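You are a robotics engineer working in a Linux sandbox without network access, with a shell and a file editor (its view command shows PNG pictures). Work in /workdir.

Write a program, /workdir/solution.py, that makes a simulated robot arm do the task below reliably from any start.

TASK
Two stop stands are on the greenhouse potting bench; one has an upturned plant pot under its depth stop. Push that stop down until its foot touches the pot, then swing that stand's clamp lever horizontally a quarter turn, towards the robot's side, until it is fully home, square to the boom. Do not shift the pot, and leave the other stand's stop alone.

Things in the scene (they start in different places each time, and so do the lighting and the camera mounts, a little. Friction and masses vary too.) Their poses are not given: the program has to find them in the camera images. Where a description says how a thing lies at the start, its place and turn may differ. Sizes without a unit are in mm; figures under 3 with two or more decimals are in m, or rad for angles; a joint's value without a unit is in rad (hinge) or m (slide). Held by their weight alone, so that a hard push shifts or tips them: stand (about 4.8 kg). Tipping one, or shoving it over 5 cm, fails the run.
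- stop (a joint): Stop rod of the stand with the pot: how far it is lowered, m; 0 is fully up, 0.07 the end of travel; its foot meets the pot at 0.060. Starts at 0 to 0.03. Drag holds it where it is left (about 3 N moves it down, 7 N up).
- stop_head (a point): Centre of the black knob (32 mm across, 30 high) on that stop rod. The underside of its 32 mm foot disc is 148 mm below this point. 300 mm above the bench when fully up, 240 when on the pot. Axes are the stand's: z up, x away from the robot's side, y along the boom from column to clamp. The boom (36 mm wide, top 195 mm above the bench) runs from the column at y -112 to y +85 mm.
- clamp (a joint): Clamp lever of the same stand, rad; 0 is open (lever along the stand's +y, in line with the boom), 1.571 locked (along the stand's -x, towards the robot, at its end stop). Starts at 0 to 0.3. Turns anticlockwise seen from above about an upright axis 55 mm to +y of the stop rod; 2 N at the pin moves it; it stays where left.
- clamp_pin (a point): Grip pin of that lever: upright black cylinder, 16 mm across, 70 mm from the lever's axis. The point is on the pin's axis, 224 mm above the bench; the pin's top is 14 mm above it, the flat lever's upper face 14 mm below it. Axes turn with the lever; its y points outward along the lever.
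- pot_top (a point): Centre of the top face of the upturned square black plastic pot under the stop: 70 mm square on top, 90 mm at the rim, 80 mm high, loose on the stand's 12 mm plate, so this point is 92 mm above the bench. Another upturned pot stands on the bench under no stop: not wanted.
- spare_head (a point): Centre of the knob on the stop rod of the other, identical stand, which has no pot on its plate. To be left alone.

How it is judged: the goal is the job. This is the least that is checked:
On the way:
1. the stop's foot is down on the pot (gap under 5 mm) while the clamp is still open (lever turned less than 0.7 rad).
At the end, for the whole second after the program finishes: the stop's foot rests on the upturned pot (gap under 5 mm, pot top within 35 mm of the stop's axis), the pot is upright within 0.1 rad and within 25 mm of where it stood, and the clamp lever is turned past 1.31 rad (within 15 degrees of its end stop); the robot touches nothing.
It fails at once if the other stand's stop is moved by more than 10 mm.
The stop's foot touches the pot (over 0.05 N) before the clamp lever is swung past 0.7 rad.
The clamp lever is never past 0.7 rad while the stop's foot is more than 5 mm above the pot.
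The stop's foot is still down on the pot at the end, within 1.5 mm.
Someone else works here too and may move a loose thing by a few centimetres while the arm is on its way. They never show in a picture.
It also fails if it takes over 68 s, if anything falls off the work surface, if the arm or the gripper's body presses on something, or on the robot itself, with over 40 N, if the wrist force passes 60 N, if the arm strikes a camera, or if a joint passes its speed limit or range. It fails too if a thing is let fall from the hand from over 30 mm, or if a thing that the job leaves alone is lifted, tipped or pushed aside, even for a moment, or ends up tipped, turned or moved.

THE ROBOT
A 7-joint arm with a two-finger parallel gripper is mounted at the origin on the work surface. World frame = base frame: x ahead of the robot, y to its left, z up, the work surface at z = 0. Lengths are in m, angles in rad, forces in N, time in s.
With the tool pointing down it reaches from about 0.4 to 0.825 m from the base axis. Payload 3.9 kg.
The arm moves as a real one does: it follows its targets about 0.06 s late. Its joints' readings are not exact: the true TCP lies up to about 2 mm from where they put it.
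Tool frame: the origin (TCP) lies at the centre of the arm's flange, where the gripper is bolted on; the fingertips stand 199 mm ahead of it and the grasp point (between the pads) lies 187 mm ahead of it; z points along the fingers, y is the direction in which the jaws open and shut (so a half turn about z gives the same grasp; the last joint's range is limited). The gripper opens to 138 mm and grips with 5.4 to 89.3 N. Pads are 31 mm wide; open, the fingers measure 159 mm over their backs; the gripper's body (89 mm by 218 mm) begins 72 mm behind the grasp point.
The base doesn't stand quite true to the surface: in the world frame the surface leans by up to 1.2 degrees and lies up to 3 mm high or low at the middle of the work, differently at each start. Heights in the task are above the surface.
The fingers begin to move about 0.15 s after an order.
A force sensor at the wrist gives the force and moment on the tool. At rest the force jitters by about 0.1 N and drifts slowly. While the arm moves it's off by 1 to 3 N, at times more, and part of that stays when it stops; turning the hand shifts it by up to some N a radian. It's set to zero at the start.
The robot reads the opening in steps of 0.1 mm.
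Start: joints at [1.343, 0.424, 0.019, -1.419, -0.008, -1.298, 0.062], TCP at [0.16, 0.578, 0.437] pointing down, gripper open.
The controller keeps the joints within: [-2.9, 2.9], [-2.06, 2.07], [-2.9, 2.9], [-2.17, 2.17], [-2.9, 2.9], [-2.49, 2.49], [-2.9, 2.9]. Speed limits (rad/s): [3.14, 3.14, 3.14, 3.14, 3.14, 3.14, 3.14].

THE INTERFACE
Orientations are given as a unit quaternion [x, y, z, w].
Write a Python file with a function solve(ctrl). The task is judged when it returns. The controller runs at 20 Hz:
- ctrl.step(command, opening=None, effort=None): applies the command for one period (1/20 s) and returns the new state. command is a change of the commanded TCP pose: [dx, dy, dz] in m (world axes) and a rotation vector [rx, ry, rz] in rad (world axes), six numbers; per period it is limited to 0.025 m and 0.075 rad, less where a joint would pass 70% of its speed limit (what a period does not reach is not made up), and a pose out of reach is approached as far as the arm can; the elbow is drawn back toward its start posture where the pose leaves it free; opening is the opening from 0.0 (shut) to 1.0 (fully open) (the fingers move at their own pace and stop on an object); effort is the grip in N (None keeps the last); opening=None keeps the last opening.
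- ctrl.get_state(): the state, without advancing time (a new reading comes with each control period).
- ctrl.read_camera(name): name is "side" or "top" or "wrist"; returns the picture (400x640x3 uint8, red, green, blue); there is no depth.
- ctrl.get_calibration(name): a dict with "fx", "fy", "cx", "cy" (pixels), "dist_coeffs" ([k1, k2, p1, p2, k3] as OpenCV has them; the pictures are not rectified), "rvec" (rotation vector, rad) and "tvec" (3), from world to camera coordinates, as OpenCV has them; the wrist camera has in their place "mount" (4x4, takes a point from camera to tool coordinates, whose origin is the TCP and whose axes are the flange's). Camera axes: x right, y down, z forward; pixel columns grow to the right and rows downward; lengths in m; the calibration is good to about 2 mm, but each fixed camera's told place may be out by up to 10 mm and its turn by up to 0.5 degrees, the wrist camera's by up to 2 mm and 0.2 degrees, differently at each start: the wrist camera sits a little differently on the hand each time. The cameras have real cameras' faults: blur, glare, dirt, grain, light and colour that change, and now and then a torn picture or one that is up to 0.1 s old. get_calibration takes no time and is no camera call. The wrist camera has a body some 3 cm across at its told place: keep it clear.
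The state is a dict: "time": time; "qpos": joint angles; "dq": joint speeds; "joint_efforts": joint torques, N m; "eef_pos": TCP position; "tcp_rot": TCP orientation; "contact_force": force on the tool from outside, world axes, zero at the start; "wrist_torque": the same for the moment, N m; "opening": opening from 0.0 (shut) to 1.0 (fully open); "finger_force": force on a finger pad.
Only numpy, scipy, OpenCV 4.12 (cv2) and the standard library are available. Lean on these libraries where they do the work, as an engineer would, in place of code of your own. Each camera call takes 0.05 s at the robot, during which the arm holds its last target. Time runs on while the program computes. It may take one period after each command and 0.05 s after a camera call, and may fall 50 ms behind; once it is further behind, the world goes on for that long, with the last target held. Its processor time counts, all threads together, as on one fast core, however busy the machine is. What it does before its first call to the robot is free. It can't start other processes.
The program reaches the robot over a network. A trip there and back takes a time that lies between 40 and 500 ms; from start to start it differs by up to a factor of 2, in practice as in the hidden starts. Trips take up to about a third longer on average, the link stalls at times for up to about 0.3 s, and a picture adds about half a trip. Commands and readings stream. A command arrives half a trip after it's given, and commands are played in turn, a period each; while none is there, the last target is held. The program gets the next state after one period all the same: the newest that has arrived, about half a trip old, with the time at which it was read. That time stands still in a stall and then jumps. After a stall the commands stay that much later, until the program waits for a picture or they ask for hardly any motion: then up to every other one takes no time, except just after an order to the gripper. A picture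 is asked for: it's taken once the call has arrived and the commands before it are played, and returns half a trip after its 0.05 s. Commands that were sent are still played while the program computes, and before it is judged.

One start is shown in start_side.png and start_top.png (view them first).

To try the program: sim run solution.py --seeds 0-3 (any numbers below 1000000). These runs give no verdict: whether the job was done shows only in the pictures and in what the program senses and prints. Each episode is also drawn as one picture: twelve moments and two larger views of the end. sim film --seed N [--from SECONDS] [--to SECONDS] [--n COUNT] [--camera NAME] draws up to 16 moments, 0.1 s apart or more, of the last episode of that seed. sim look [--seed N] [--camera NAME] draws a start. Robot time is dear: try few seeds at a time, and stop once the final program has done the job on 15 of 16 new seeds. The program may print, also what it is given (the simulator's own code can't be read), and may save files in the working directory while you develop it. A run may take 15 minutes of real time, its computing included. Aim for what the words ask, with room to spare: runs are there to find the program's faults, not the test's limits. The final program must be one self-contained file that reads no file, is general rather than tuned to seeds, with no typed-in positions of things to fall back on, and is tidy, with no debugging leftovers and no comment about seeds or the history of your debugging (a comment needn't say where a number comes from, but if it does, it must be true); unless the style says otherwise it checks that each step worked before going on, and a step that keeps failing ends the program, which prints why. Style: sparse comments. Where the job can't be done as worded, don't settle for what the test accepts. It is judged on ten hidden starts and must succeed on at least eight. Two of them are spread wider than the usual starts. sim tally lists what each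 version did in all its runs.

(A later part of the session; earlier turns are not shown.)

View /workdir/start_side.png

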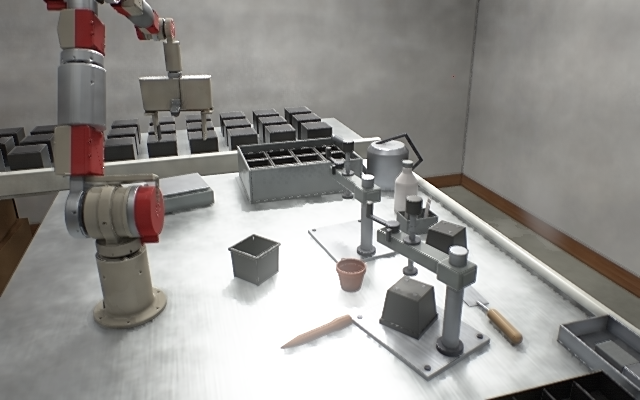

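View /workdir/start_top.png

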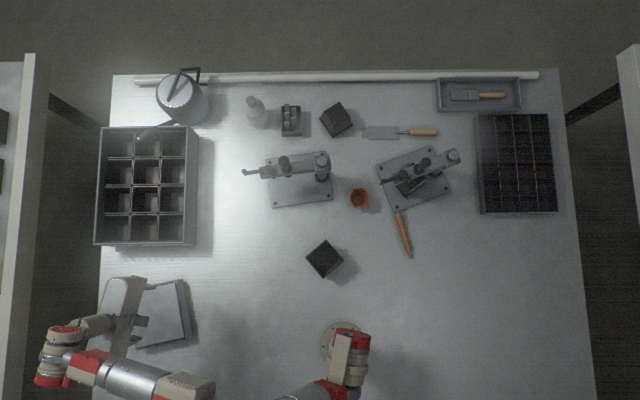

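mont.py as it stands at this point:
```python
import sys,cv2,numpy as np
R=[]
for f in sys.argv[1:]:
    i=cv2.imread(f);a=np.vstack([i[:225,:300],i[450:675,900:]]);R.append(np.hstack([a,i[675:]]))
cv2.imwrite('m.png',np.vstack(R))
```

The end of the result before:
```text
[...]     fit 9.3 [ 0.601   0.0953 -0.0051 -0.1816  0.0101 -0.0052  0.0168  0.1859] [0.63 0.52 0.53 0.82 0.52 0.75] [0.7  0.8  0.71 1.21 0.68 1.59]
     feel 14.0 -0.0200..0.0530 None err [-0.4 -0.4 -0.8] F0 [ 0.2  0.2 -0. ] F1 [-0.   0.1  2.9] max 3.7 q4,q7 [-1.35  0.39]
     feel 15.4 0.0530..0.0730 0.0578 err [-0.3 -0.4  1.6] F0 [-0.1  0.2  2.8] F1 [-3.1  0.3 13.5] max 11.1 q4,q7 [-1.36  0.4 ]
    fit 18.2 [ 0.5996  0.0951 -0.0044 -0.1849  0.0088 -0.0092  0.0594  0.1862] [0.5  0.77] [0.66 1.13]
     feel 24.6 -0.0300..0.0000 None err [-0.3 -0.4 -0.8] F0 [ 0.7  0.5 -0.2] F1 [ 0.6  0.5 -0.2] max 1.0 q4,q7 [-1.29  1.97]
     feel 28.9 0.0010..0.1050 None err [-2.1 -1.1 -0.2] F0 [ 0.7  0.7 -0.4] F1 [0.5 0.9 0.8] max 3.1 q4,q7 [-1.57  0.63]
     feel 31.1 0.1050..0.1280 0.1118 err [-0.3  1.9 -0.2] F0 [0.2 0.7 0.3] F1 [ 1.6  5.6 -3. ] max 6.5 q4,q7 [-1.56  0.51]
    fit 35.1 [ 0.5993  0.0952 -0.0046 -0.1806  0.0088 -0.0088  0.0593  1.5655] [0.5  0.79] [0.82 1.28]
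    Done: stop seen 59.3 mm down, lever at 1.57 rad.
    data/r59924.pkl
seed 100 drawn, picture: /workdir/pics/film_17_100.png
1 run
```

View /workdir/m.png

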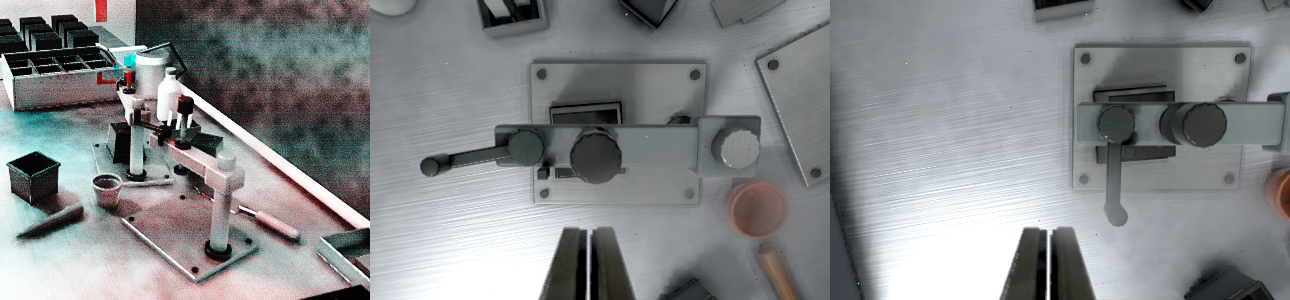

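```bash
cd /workdir; sim run solution.py --seeds 200-203 | tee log; python3 mont.py $(grep -o '/workdir/pics.*png' log)
```

View /workdir/m.png

```text
seed 200: ran (39.53 s, 3.01 s of it while the program computed)
  peaks (forces smoothed over 0.04 s; joint_speed as a share of its limit): {'wrist_N': 12.14, 'joint_speed': 0.32}
  printed:
    Done: stop seen 61.0 mm down, lever at 1.56 rad.
seed 201: ran (36.33 s, 2.82 s of it while the program computed)
  peaks (forces smoothed over 0.04 s; joint_speed as a share of its limit): {'wrist_N': 13.13, 'joint_speed': 0.34}
  printed:
    Done: stop seen 59.9 mm down, lever at 1.57 rad.
seed 202: ran (36.96 s, 2.93 s of it while the program computed)
  peaks (forces smoothed over 0.04 s; joint_speed as a share of its limit): {'wrist_N': 11.78, 'joint_speed': 0.33}
  printed:
    Done: stop seen 61.3 mm down, lever at 1.57 rad.
seed 203: ran (38.91 s, 2.58 s of it while the program computed)
  peaks (forces smoothed over 0.04 s; joint_speed as a share of its limit): {'wrist_N': 14.59, 'joint_speed': 0.35}
  printed:
    Done: stop seen 59.9 mm down, lever at 1.57 rad.
seed 200 drawn, picture: /workdir/pics/film_21_200.png
seed 201 drawn, picture: /workdir/pics/film_21_201.png
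seed 202 drawn, picture: /workdir/pics/film_21_202.png
seed 203 drawn, picture: /workdir/pics/film_21_203.png
4 run
```

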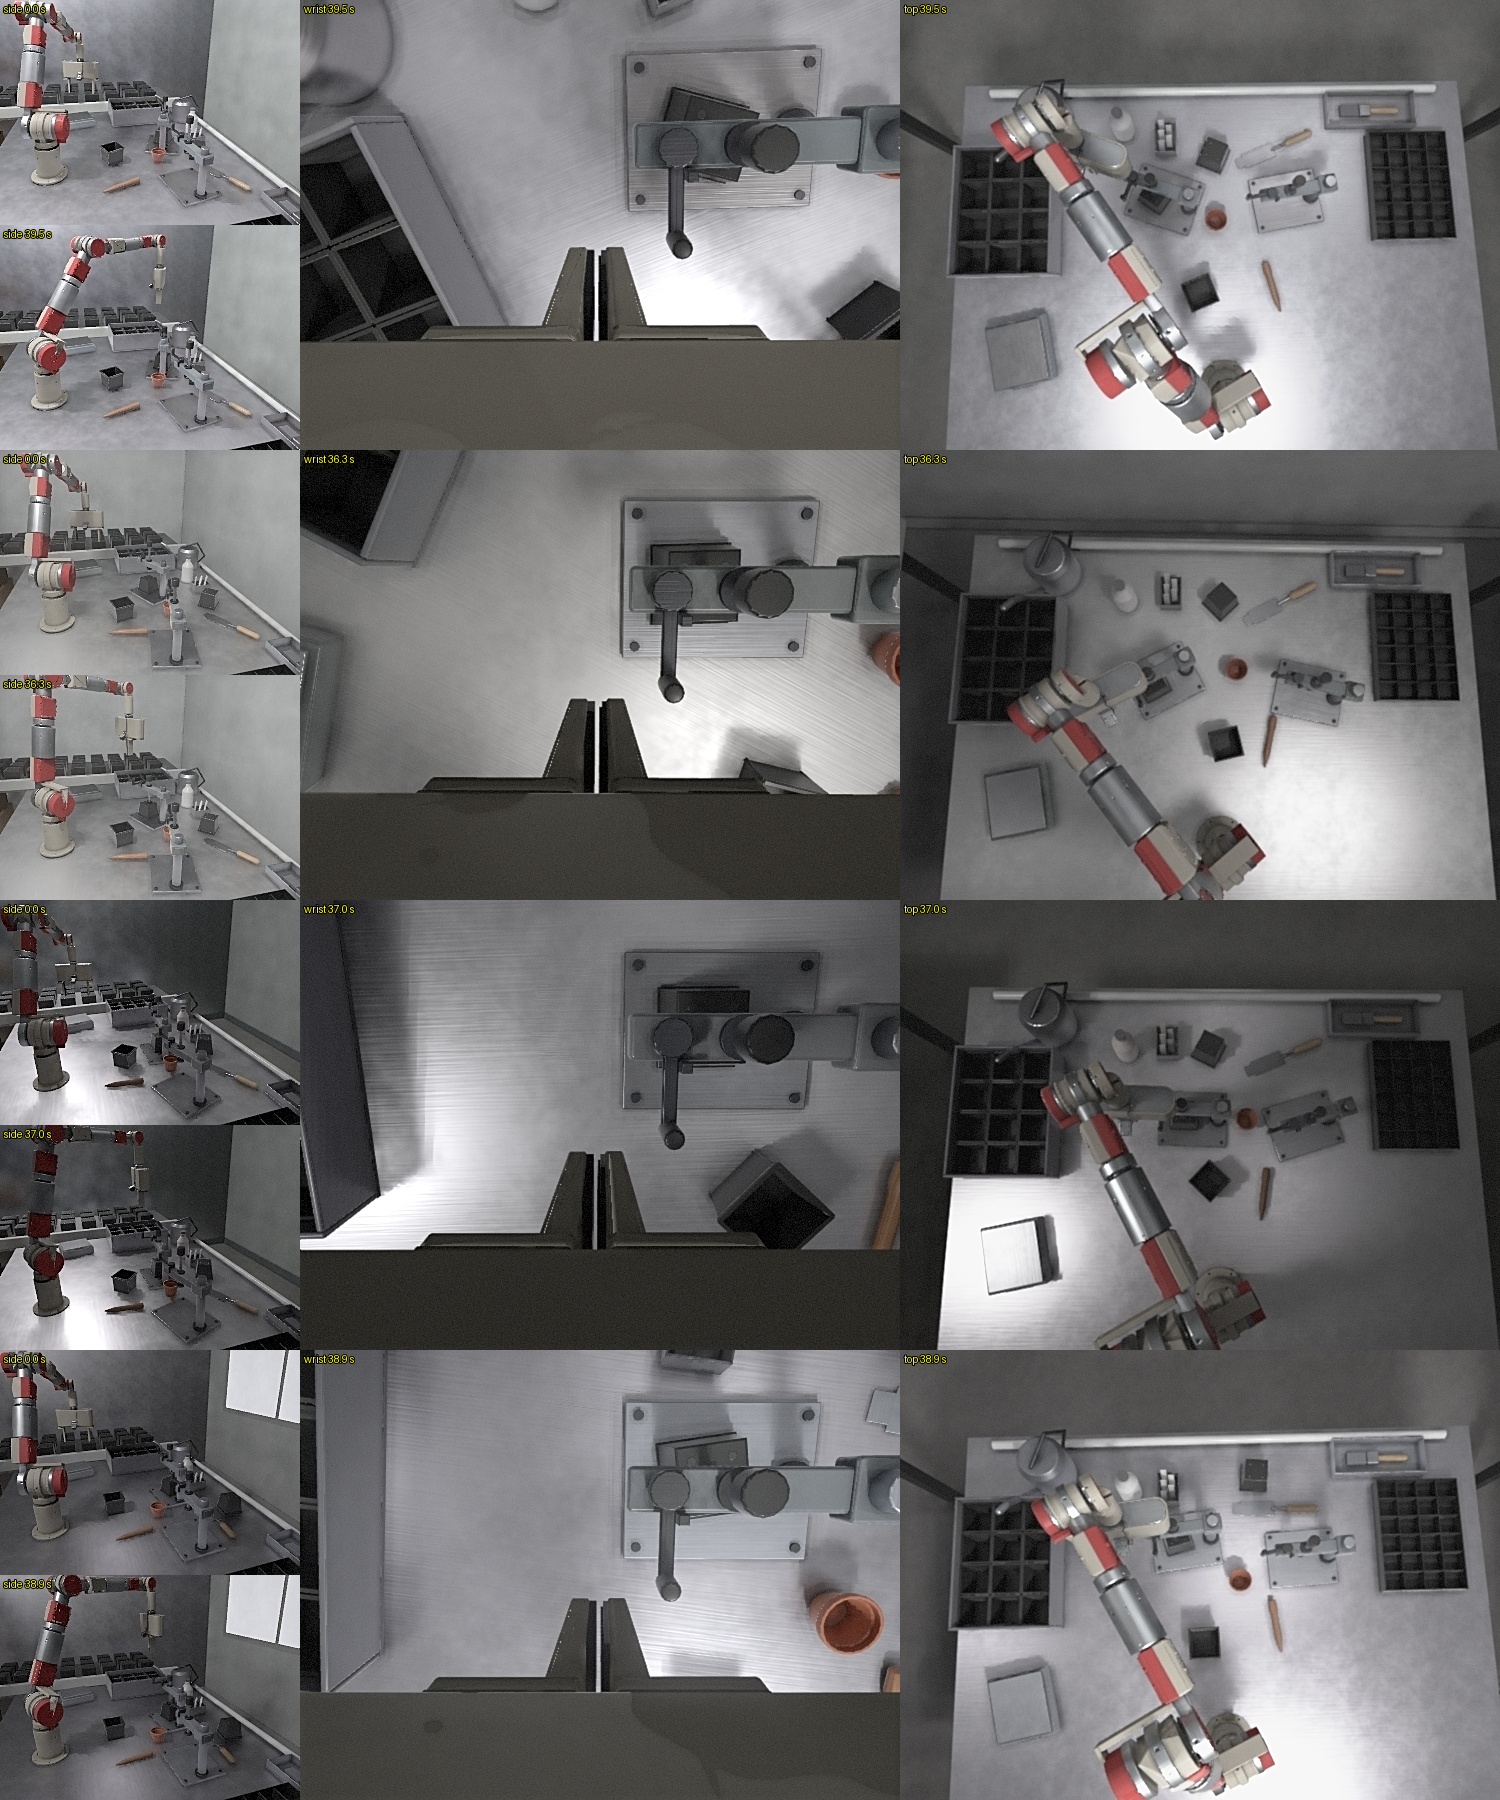

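```bash
cd /workdir; sim run solution.py --seeds 204-207 | tee log; python3 mont.py $(grep -o '/workdir/pics.*png' log)
```

View /workdir/m.png

```text
seed 204: ran (39.33 s, 3.07 s of it while the program computed)
  peaks (forces smoothed over 0.04 s; joint_speed as a share of its limit): {'wrist_N': 12.34, 'joint_speed': 0.32}
  printed:
    Done: stop seen 60.1 mm down, lever at 1.57 rad.
seed 205: ran (39.42 s, 2.99 s of it while the program computed)
  peaks (forces smoothed over 0.04 s; joint_speed as a share of its limit): {'wrist_N': 15.47, 'joint_speed': 0.33}
  printed:
    Done: stop seen 60.5 mm down, lever at 1.57 rad.
seed 206: ran (38.66 s, 2.94 s of it while the program computed)
  peaks (forces smoothed over 0.04 s; joint_speed as a share of its limit): {'wrist_N': 16.62, 'joint_speed': 0.37}
  printed:
    Done: stop seen 60.4 mm down, lever at 1.58 rad.
seed 207: ran (36.67 s, 2.67 s of it while the program computed)
  peaks (forces smoothed over 0.04 s; joint_speed as a share of its limit): {'wrist_N': 15.1, 'joint_speed': 0.35}
  printed:
    Done: stop seen 60.6 mm down, lever at 1.56 rad.
seed 204 drawn, picture: /workdir/pics/film_25_204.png
seed 205 drawn, picture: /workdir/pics/film_25_205.png
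seed 206 drawn, picture: /workdir/pics/film_25_206.png
seed 207 drawn, picture: /workdir/pics/film_25_207.png
4 run
```

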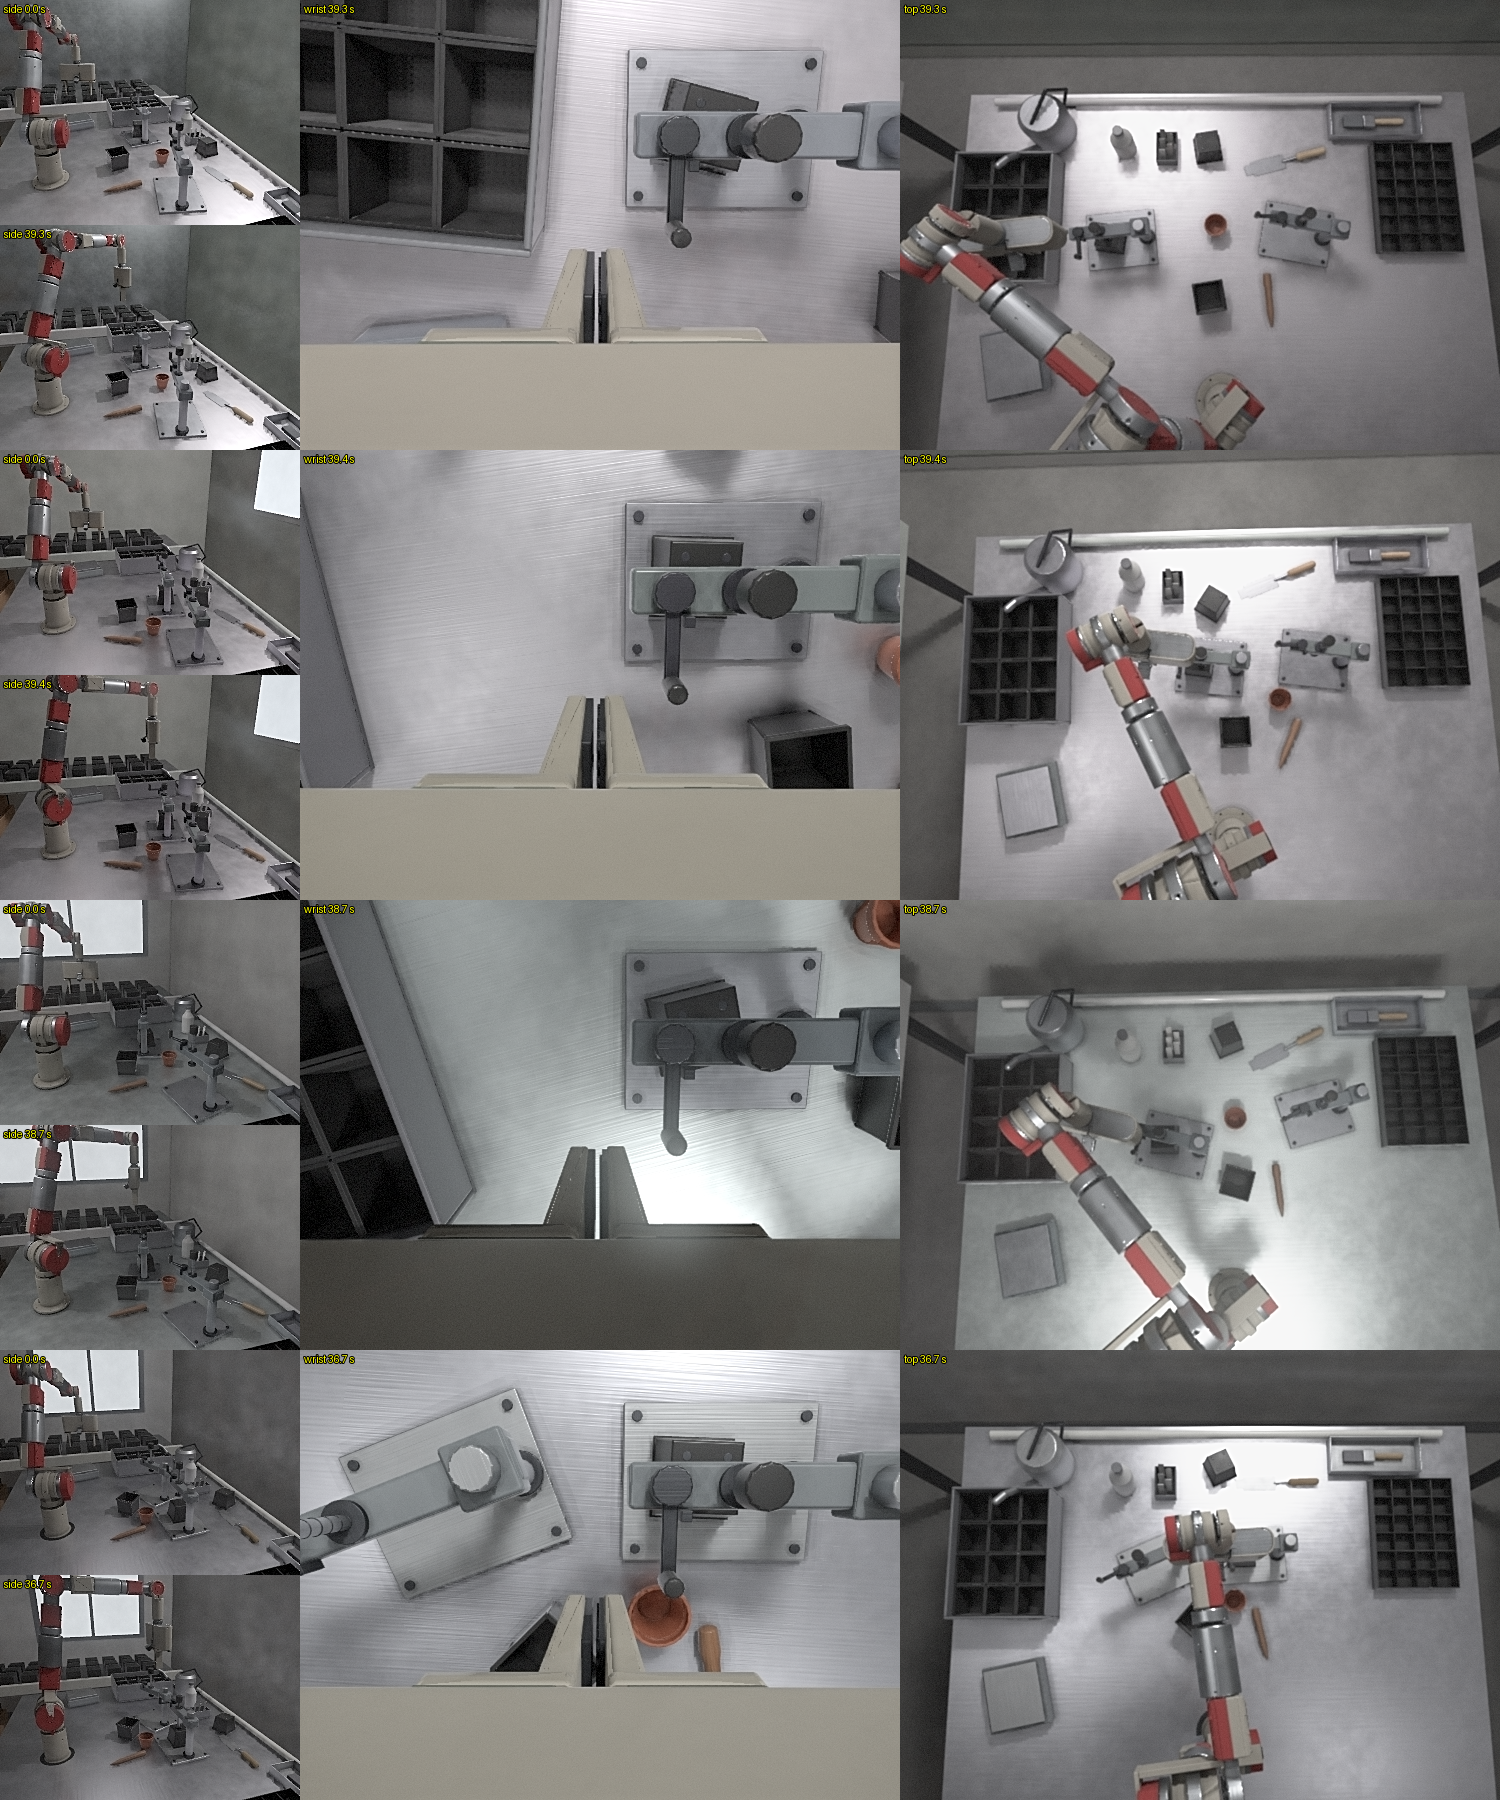

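```bash
cd /workdir; sim run solution.py --seeds 208-211 | tee log; python3 mont.py $(grep -o '/workdir/pics.*png' log)
```

View /workdir/m.png

```text
seed 208: ran (38.73 s, 3.0 s of it while the program computed)
  peaks (forces smoothed over 0.04 s; joint_speed as a share of its limit): {'wrist_N': 17.0, 'joint_speed': 0.66}
  printed:
    Done: stop seen 59.3 mm down, lever at 1.58 rad.
seed 209: ran (38.68 s, 3.04 s of it while the program computed)
  peaks (forces smoothed over 0.04 s; joint_speed as a share of its limit): {'wrist_N': 12.91, 'joint_speed': 0.35}
  printed:
    Done: stop seen 60.6 mm down, lever at 1.56 rad.
seed 210: ran (40.32 s, 3.17 s of it while the program computed)
  peaks (forces smoothed over 0.04 s; joint_speed as a share of its limit): {'wrist_N': 14.98, 'joint_speed': 0.34}
  printed:
    Done: stop seen 61.2 mm down, lever at 1.57 rad.
seed 211: ran (40.7 s, 3.12 s of it while the program computed)
  peaks (forces smoothed over 0.04 s; joint_speed as a share of its limit): {'wrist_N': 18.15, 'joint_speed': 0.34}
  printed:
    Done: stop seen 61.2 mm down, lever at 1.56 rad.
seed 208 drawn, picture: /workdir/pics/film_29_208.png
seed 209 drawn, picture: /workdir/pics/film_29_209.png
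seed 210 drawn, picture: /workdir/pics/film_29_210.png
seed 211 drawn, picture: /workdir/pics/film_29_211.png
4 run
```

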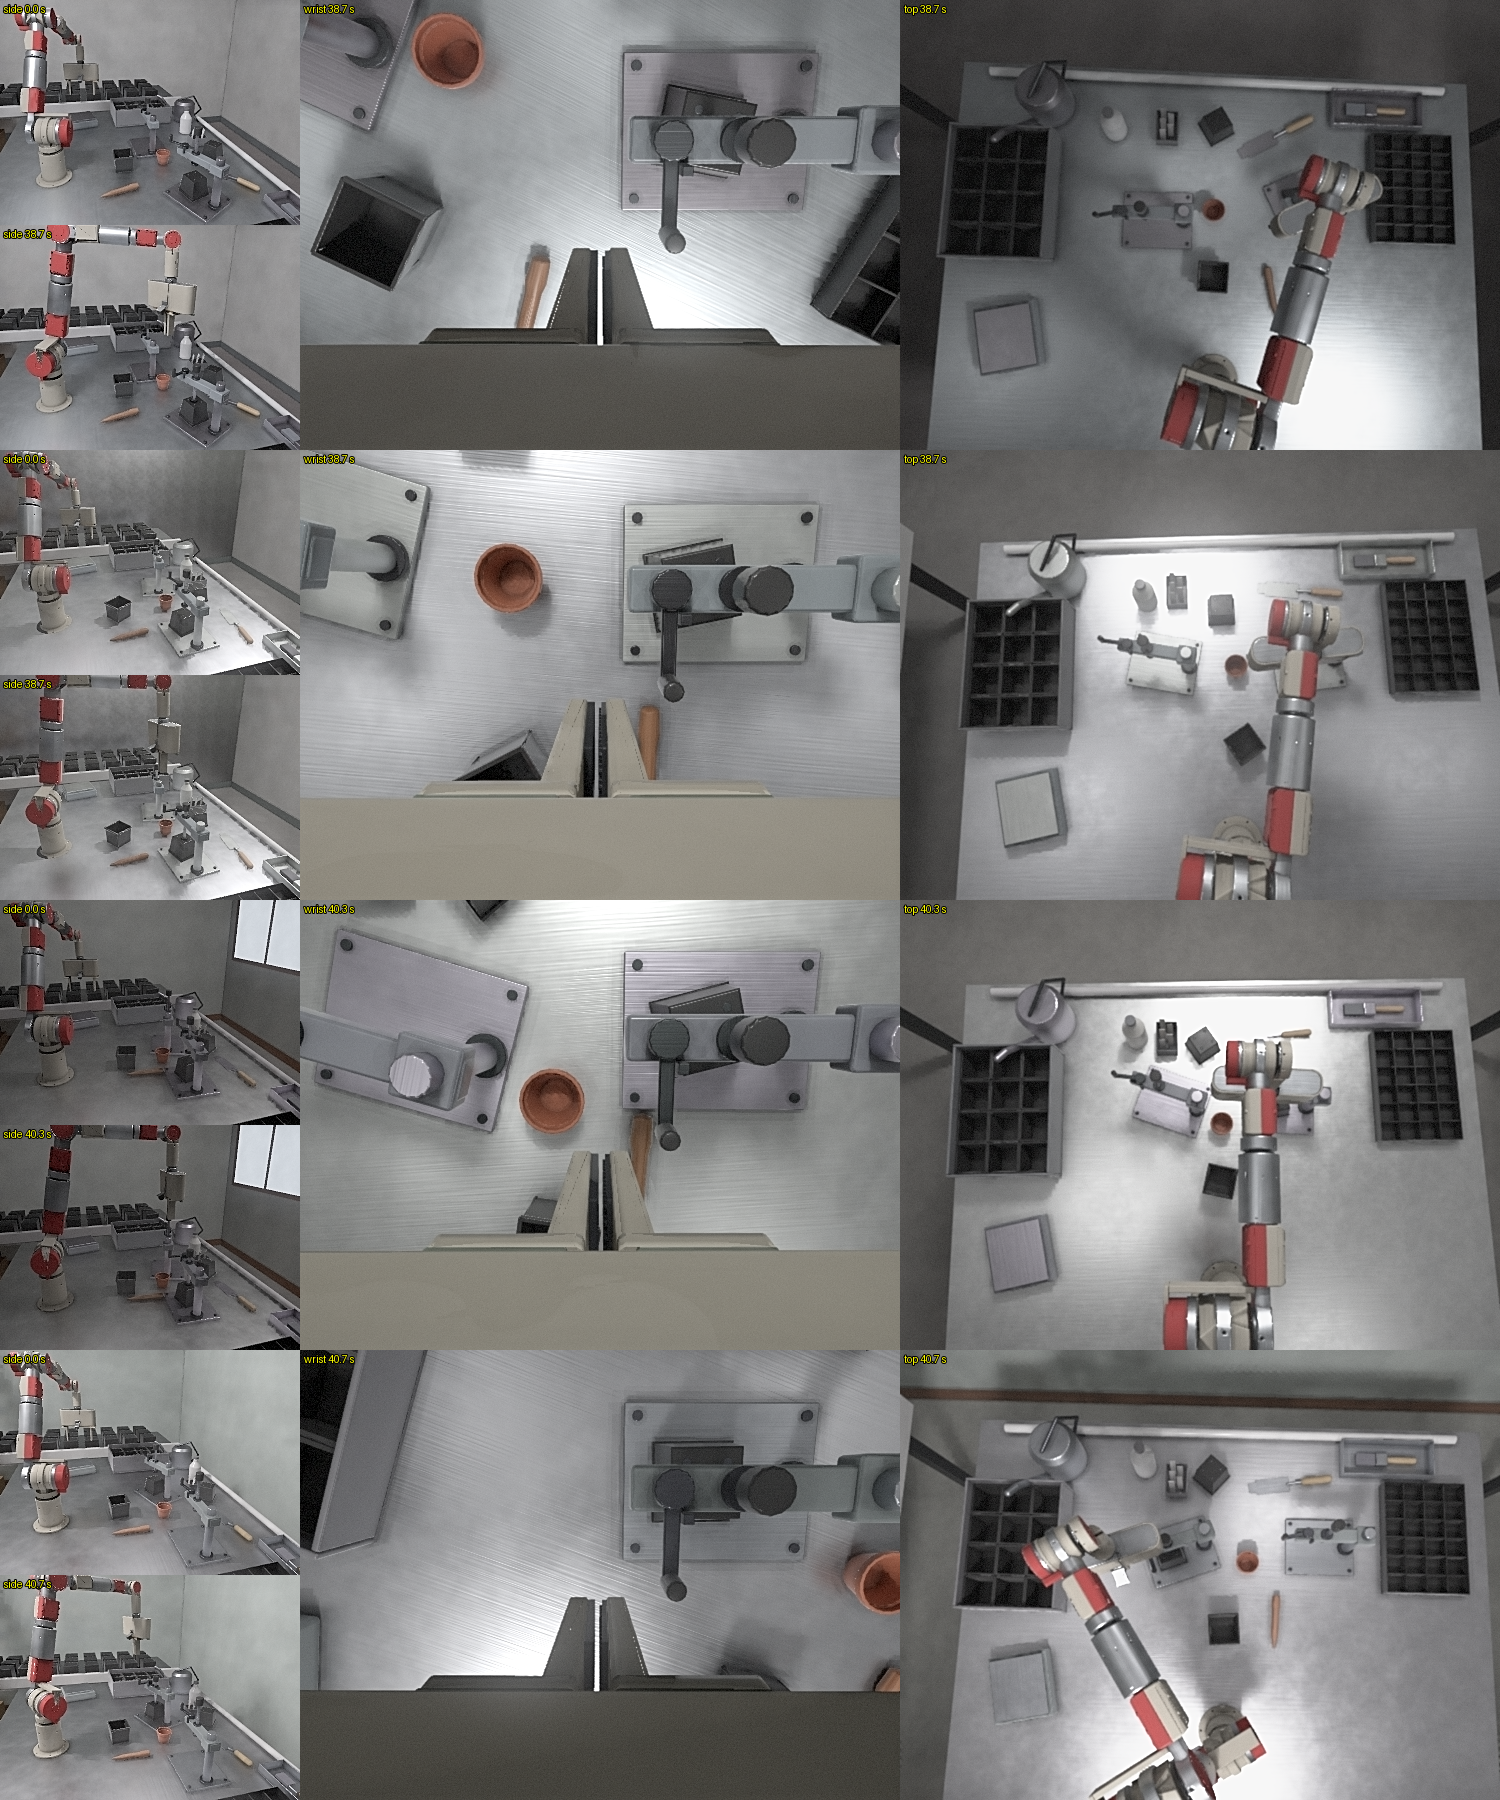

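```bash
cd /workdir; python3 - <<'E'
import pickle,numpy as np
P,S,M,F=pickle.load(open('data/r82951.pkl','rb'))
i=int(np.argmax([abs(s['dq']).max() for _,s in S]))
for _,s in S[i-15:i+20:5]: print(round(s['time'],2),s['eef_pos'].round(2),s['qpos'].round(2),s['dq'].round(1))
E
sim run solution.py --seeds 212-215 | tee log; python3 mont.py $(grep -o '/workdir/pics.*png' log); sim tally
```

View /workdir/m.png

```text
6.88 [ 0.27 -0.3   0.55] [ 1.01 -0.32 -1.28 -1.67 -0.24 -1.27 -0.22] [ 0. -0.  0.  0. -0. -0.  0.]
7.12 [ 0.27 -0.3   0.55] [ 1.01 -0.32 -1.28 -1.67 -0.25 -1.27 -0.22] [ 0. -0.  0. -0. -0. -0.  0.]
8.61 [ 0.27 -0.3   0.55] [ 1.01 -0.33 -1.28 -1.67 -0.25 -1.28 -0.21] [ 0.1  0.  -0.1  0.  -0.  -0.   0.1]
8.84 [ 0.31 -0.3   0.55] [ 1.32 -0.35 -1.46 -1.6  -0.33 -1.38 -0.09] [ 2.  -0.3 -1.   0.6 -0.6 -0.8  0.9]
9.1 [ 0.4  -0.3   0.55] [ 1.75 -0.47 -1.64 -1.43 -0.47 -1.61  0.09] [ 1.2 -0.5 -0.4  0.6 -0.4 -0.6  0.5]
9.36 [ 0.43 -0.31  0.55] [ 1.88 -0.54 -1.66 -1.35 -0.54 -1.72  0.16] [-0.1 -0.1  0.1  0.  -0.2 -0.2  0.1]
9.6 [ 0.43 -0.31  0.55] [ 1.87 -0.56 -1.63 -1.34 -0.56 -1.73  0.17] [ 0.  -0.1  0.1  0.  -0.1 -0.   0.1]
seed 212: ran (38.22 s, 3.04 s of it while the program computed)
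  peaks (forces smoothed over 0.04 s; joint_speed as a share of its limit): {'wrist_N': 14.39, 'joint_speed': 0.71}
  printed:
    Done: stop seen 60.5 mm down, lever at 1.56 rad.
seed 213: ran (39.53 s, 2.92 s of it while the program computed)
  peaks (forces smoothed over 0.04 s; joint_speed as a share of its limit): {'wrist_N': 13.55, 'joint_speed': 0.35}
  printed:
    Done: stop seen 59.7 mm down, lever at 1.57 rad.
seed 214: ran (38.07 s, 3.01 s of it while the program computed)
  peaks (forces smoothed over 0.04 s; joint_speed as a share of its limit): {'wrist_N': 13.58, 'joint_speed': 0.35}
  printed:
    Done: stop seen 58.4 mm down, lever at 1.57 rad.
seed 215: ran (38.13 s, 3.02 s of it while the program computed)
  peaks (forces smoothed over 0.04 s; joint_speed as a share of its limit): {'wrist_N': 18.28, 'joint_speed': 0.36}
  printed:
    Done: stop seen 61.0 mm down, lever at 1.57 rad.
seed 212 drawn, picture: /workdir/pics/film_33_212.png
seed 213 drawn, picture: /workdir/pics/film_33_213.png
seed 214 drawn, picture: /workdir/pics/film_33_214.png
seed 215 drawn, picture: /workdir/pics/film_33_215.png
4 run
version 1, p0.py: 1 runs, on seeds 0; peak wrist force 1 N, highest fall 0 mm, largest shift of a thing to be left alone 0 mm
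version 2, p1.py: 2 runs, on seeds 0-1; peak wrist force 5 N, highest fall 0 mm, largest shift of a thing to be left alone 0 mm
version 3, dbg.py: 1 runs, on seeds 1; peak wrist force 15 N, highest fall 0 mm, largest shift of a thing to be left alone 1 mm
version 4, dbg.py: 4 runs, on seeds 2-5; peak wrist force 19 N, highest fall 0 mm, largest shift of a thing to be left alone 1 mm
version 5, dbg.py: 4 runs, on seeds 0,2,6-7; peak wrist force 19 N, highest fall 0 mm, largest shift of a thing to be left alone 1 mm
version 6, solution.py: 4 runs, on seeds 100-103; peak wrist force 15 N, highest fall 0 mm, largest shift of a thing to be left alone 1 mm
version 7, dbg.py: 1 runs, on seeds 100; peak wrist force 14 N, highest fall 0 mm, largest shift of a thing to be left alone 0 mm
version 8, solution.py as it stands: 16 runs, on seeds 200-215; peak wrist force 18 N, highest fall 0 mm, largest shift of a thing to be left alone 3 mm
```

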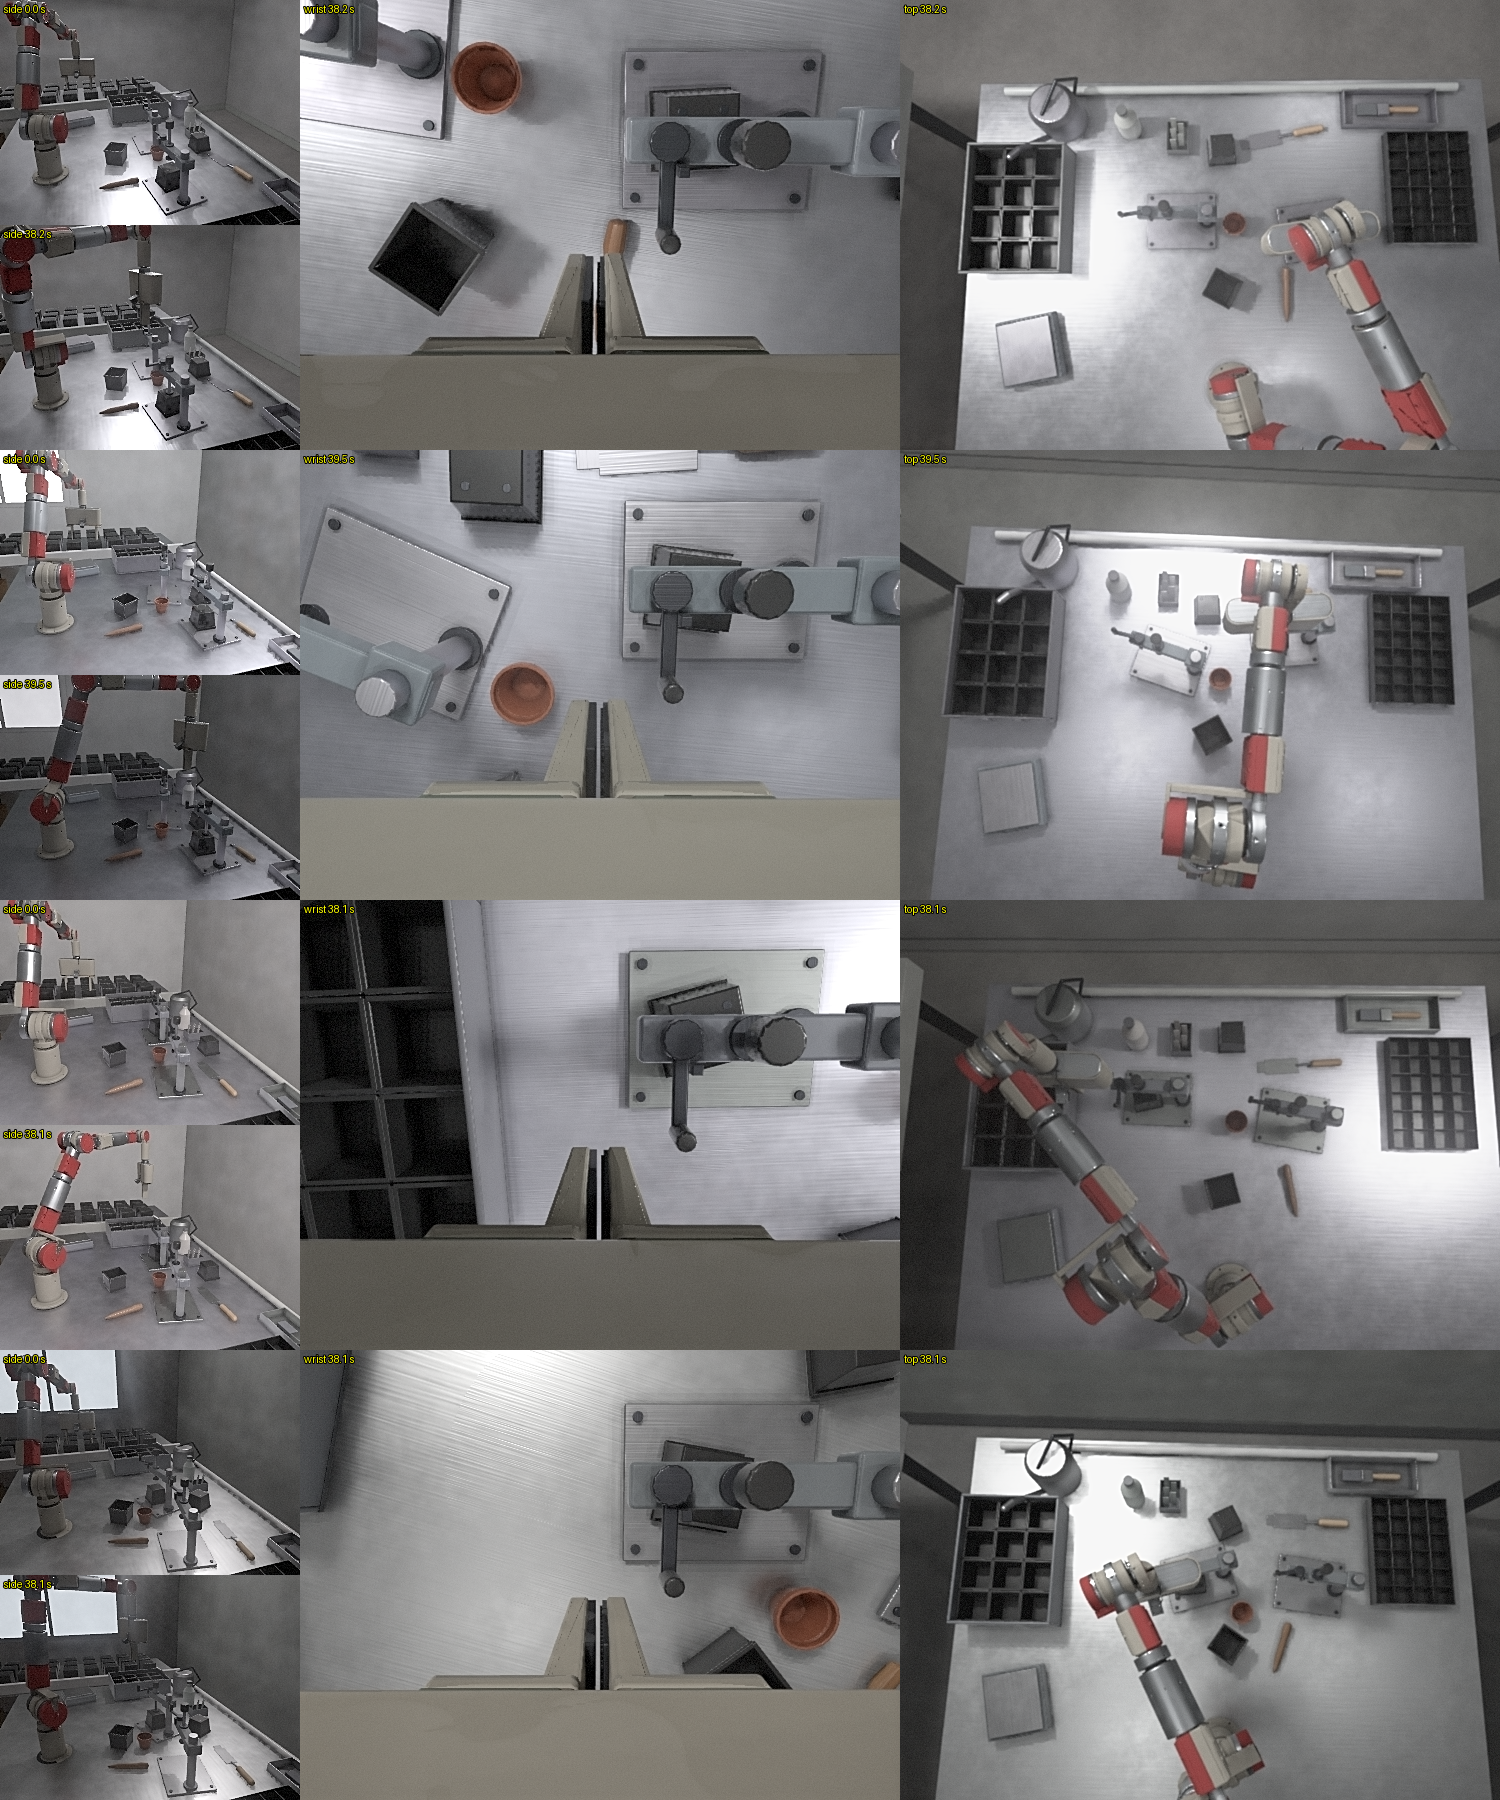

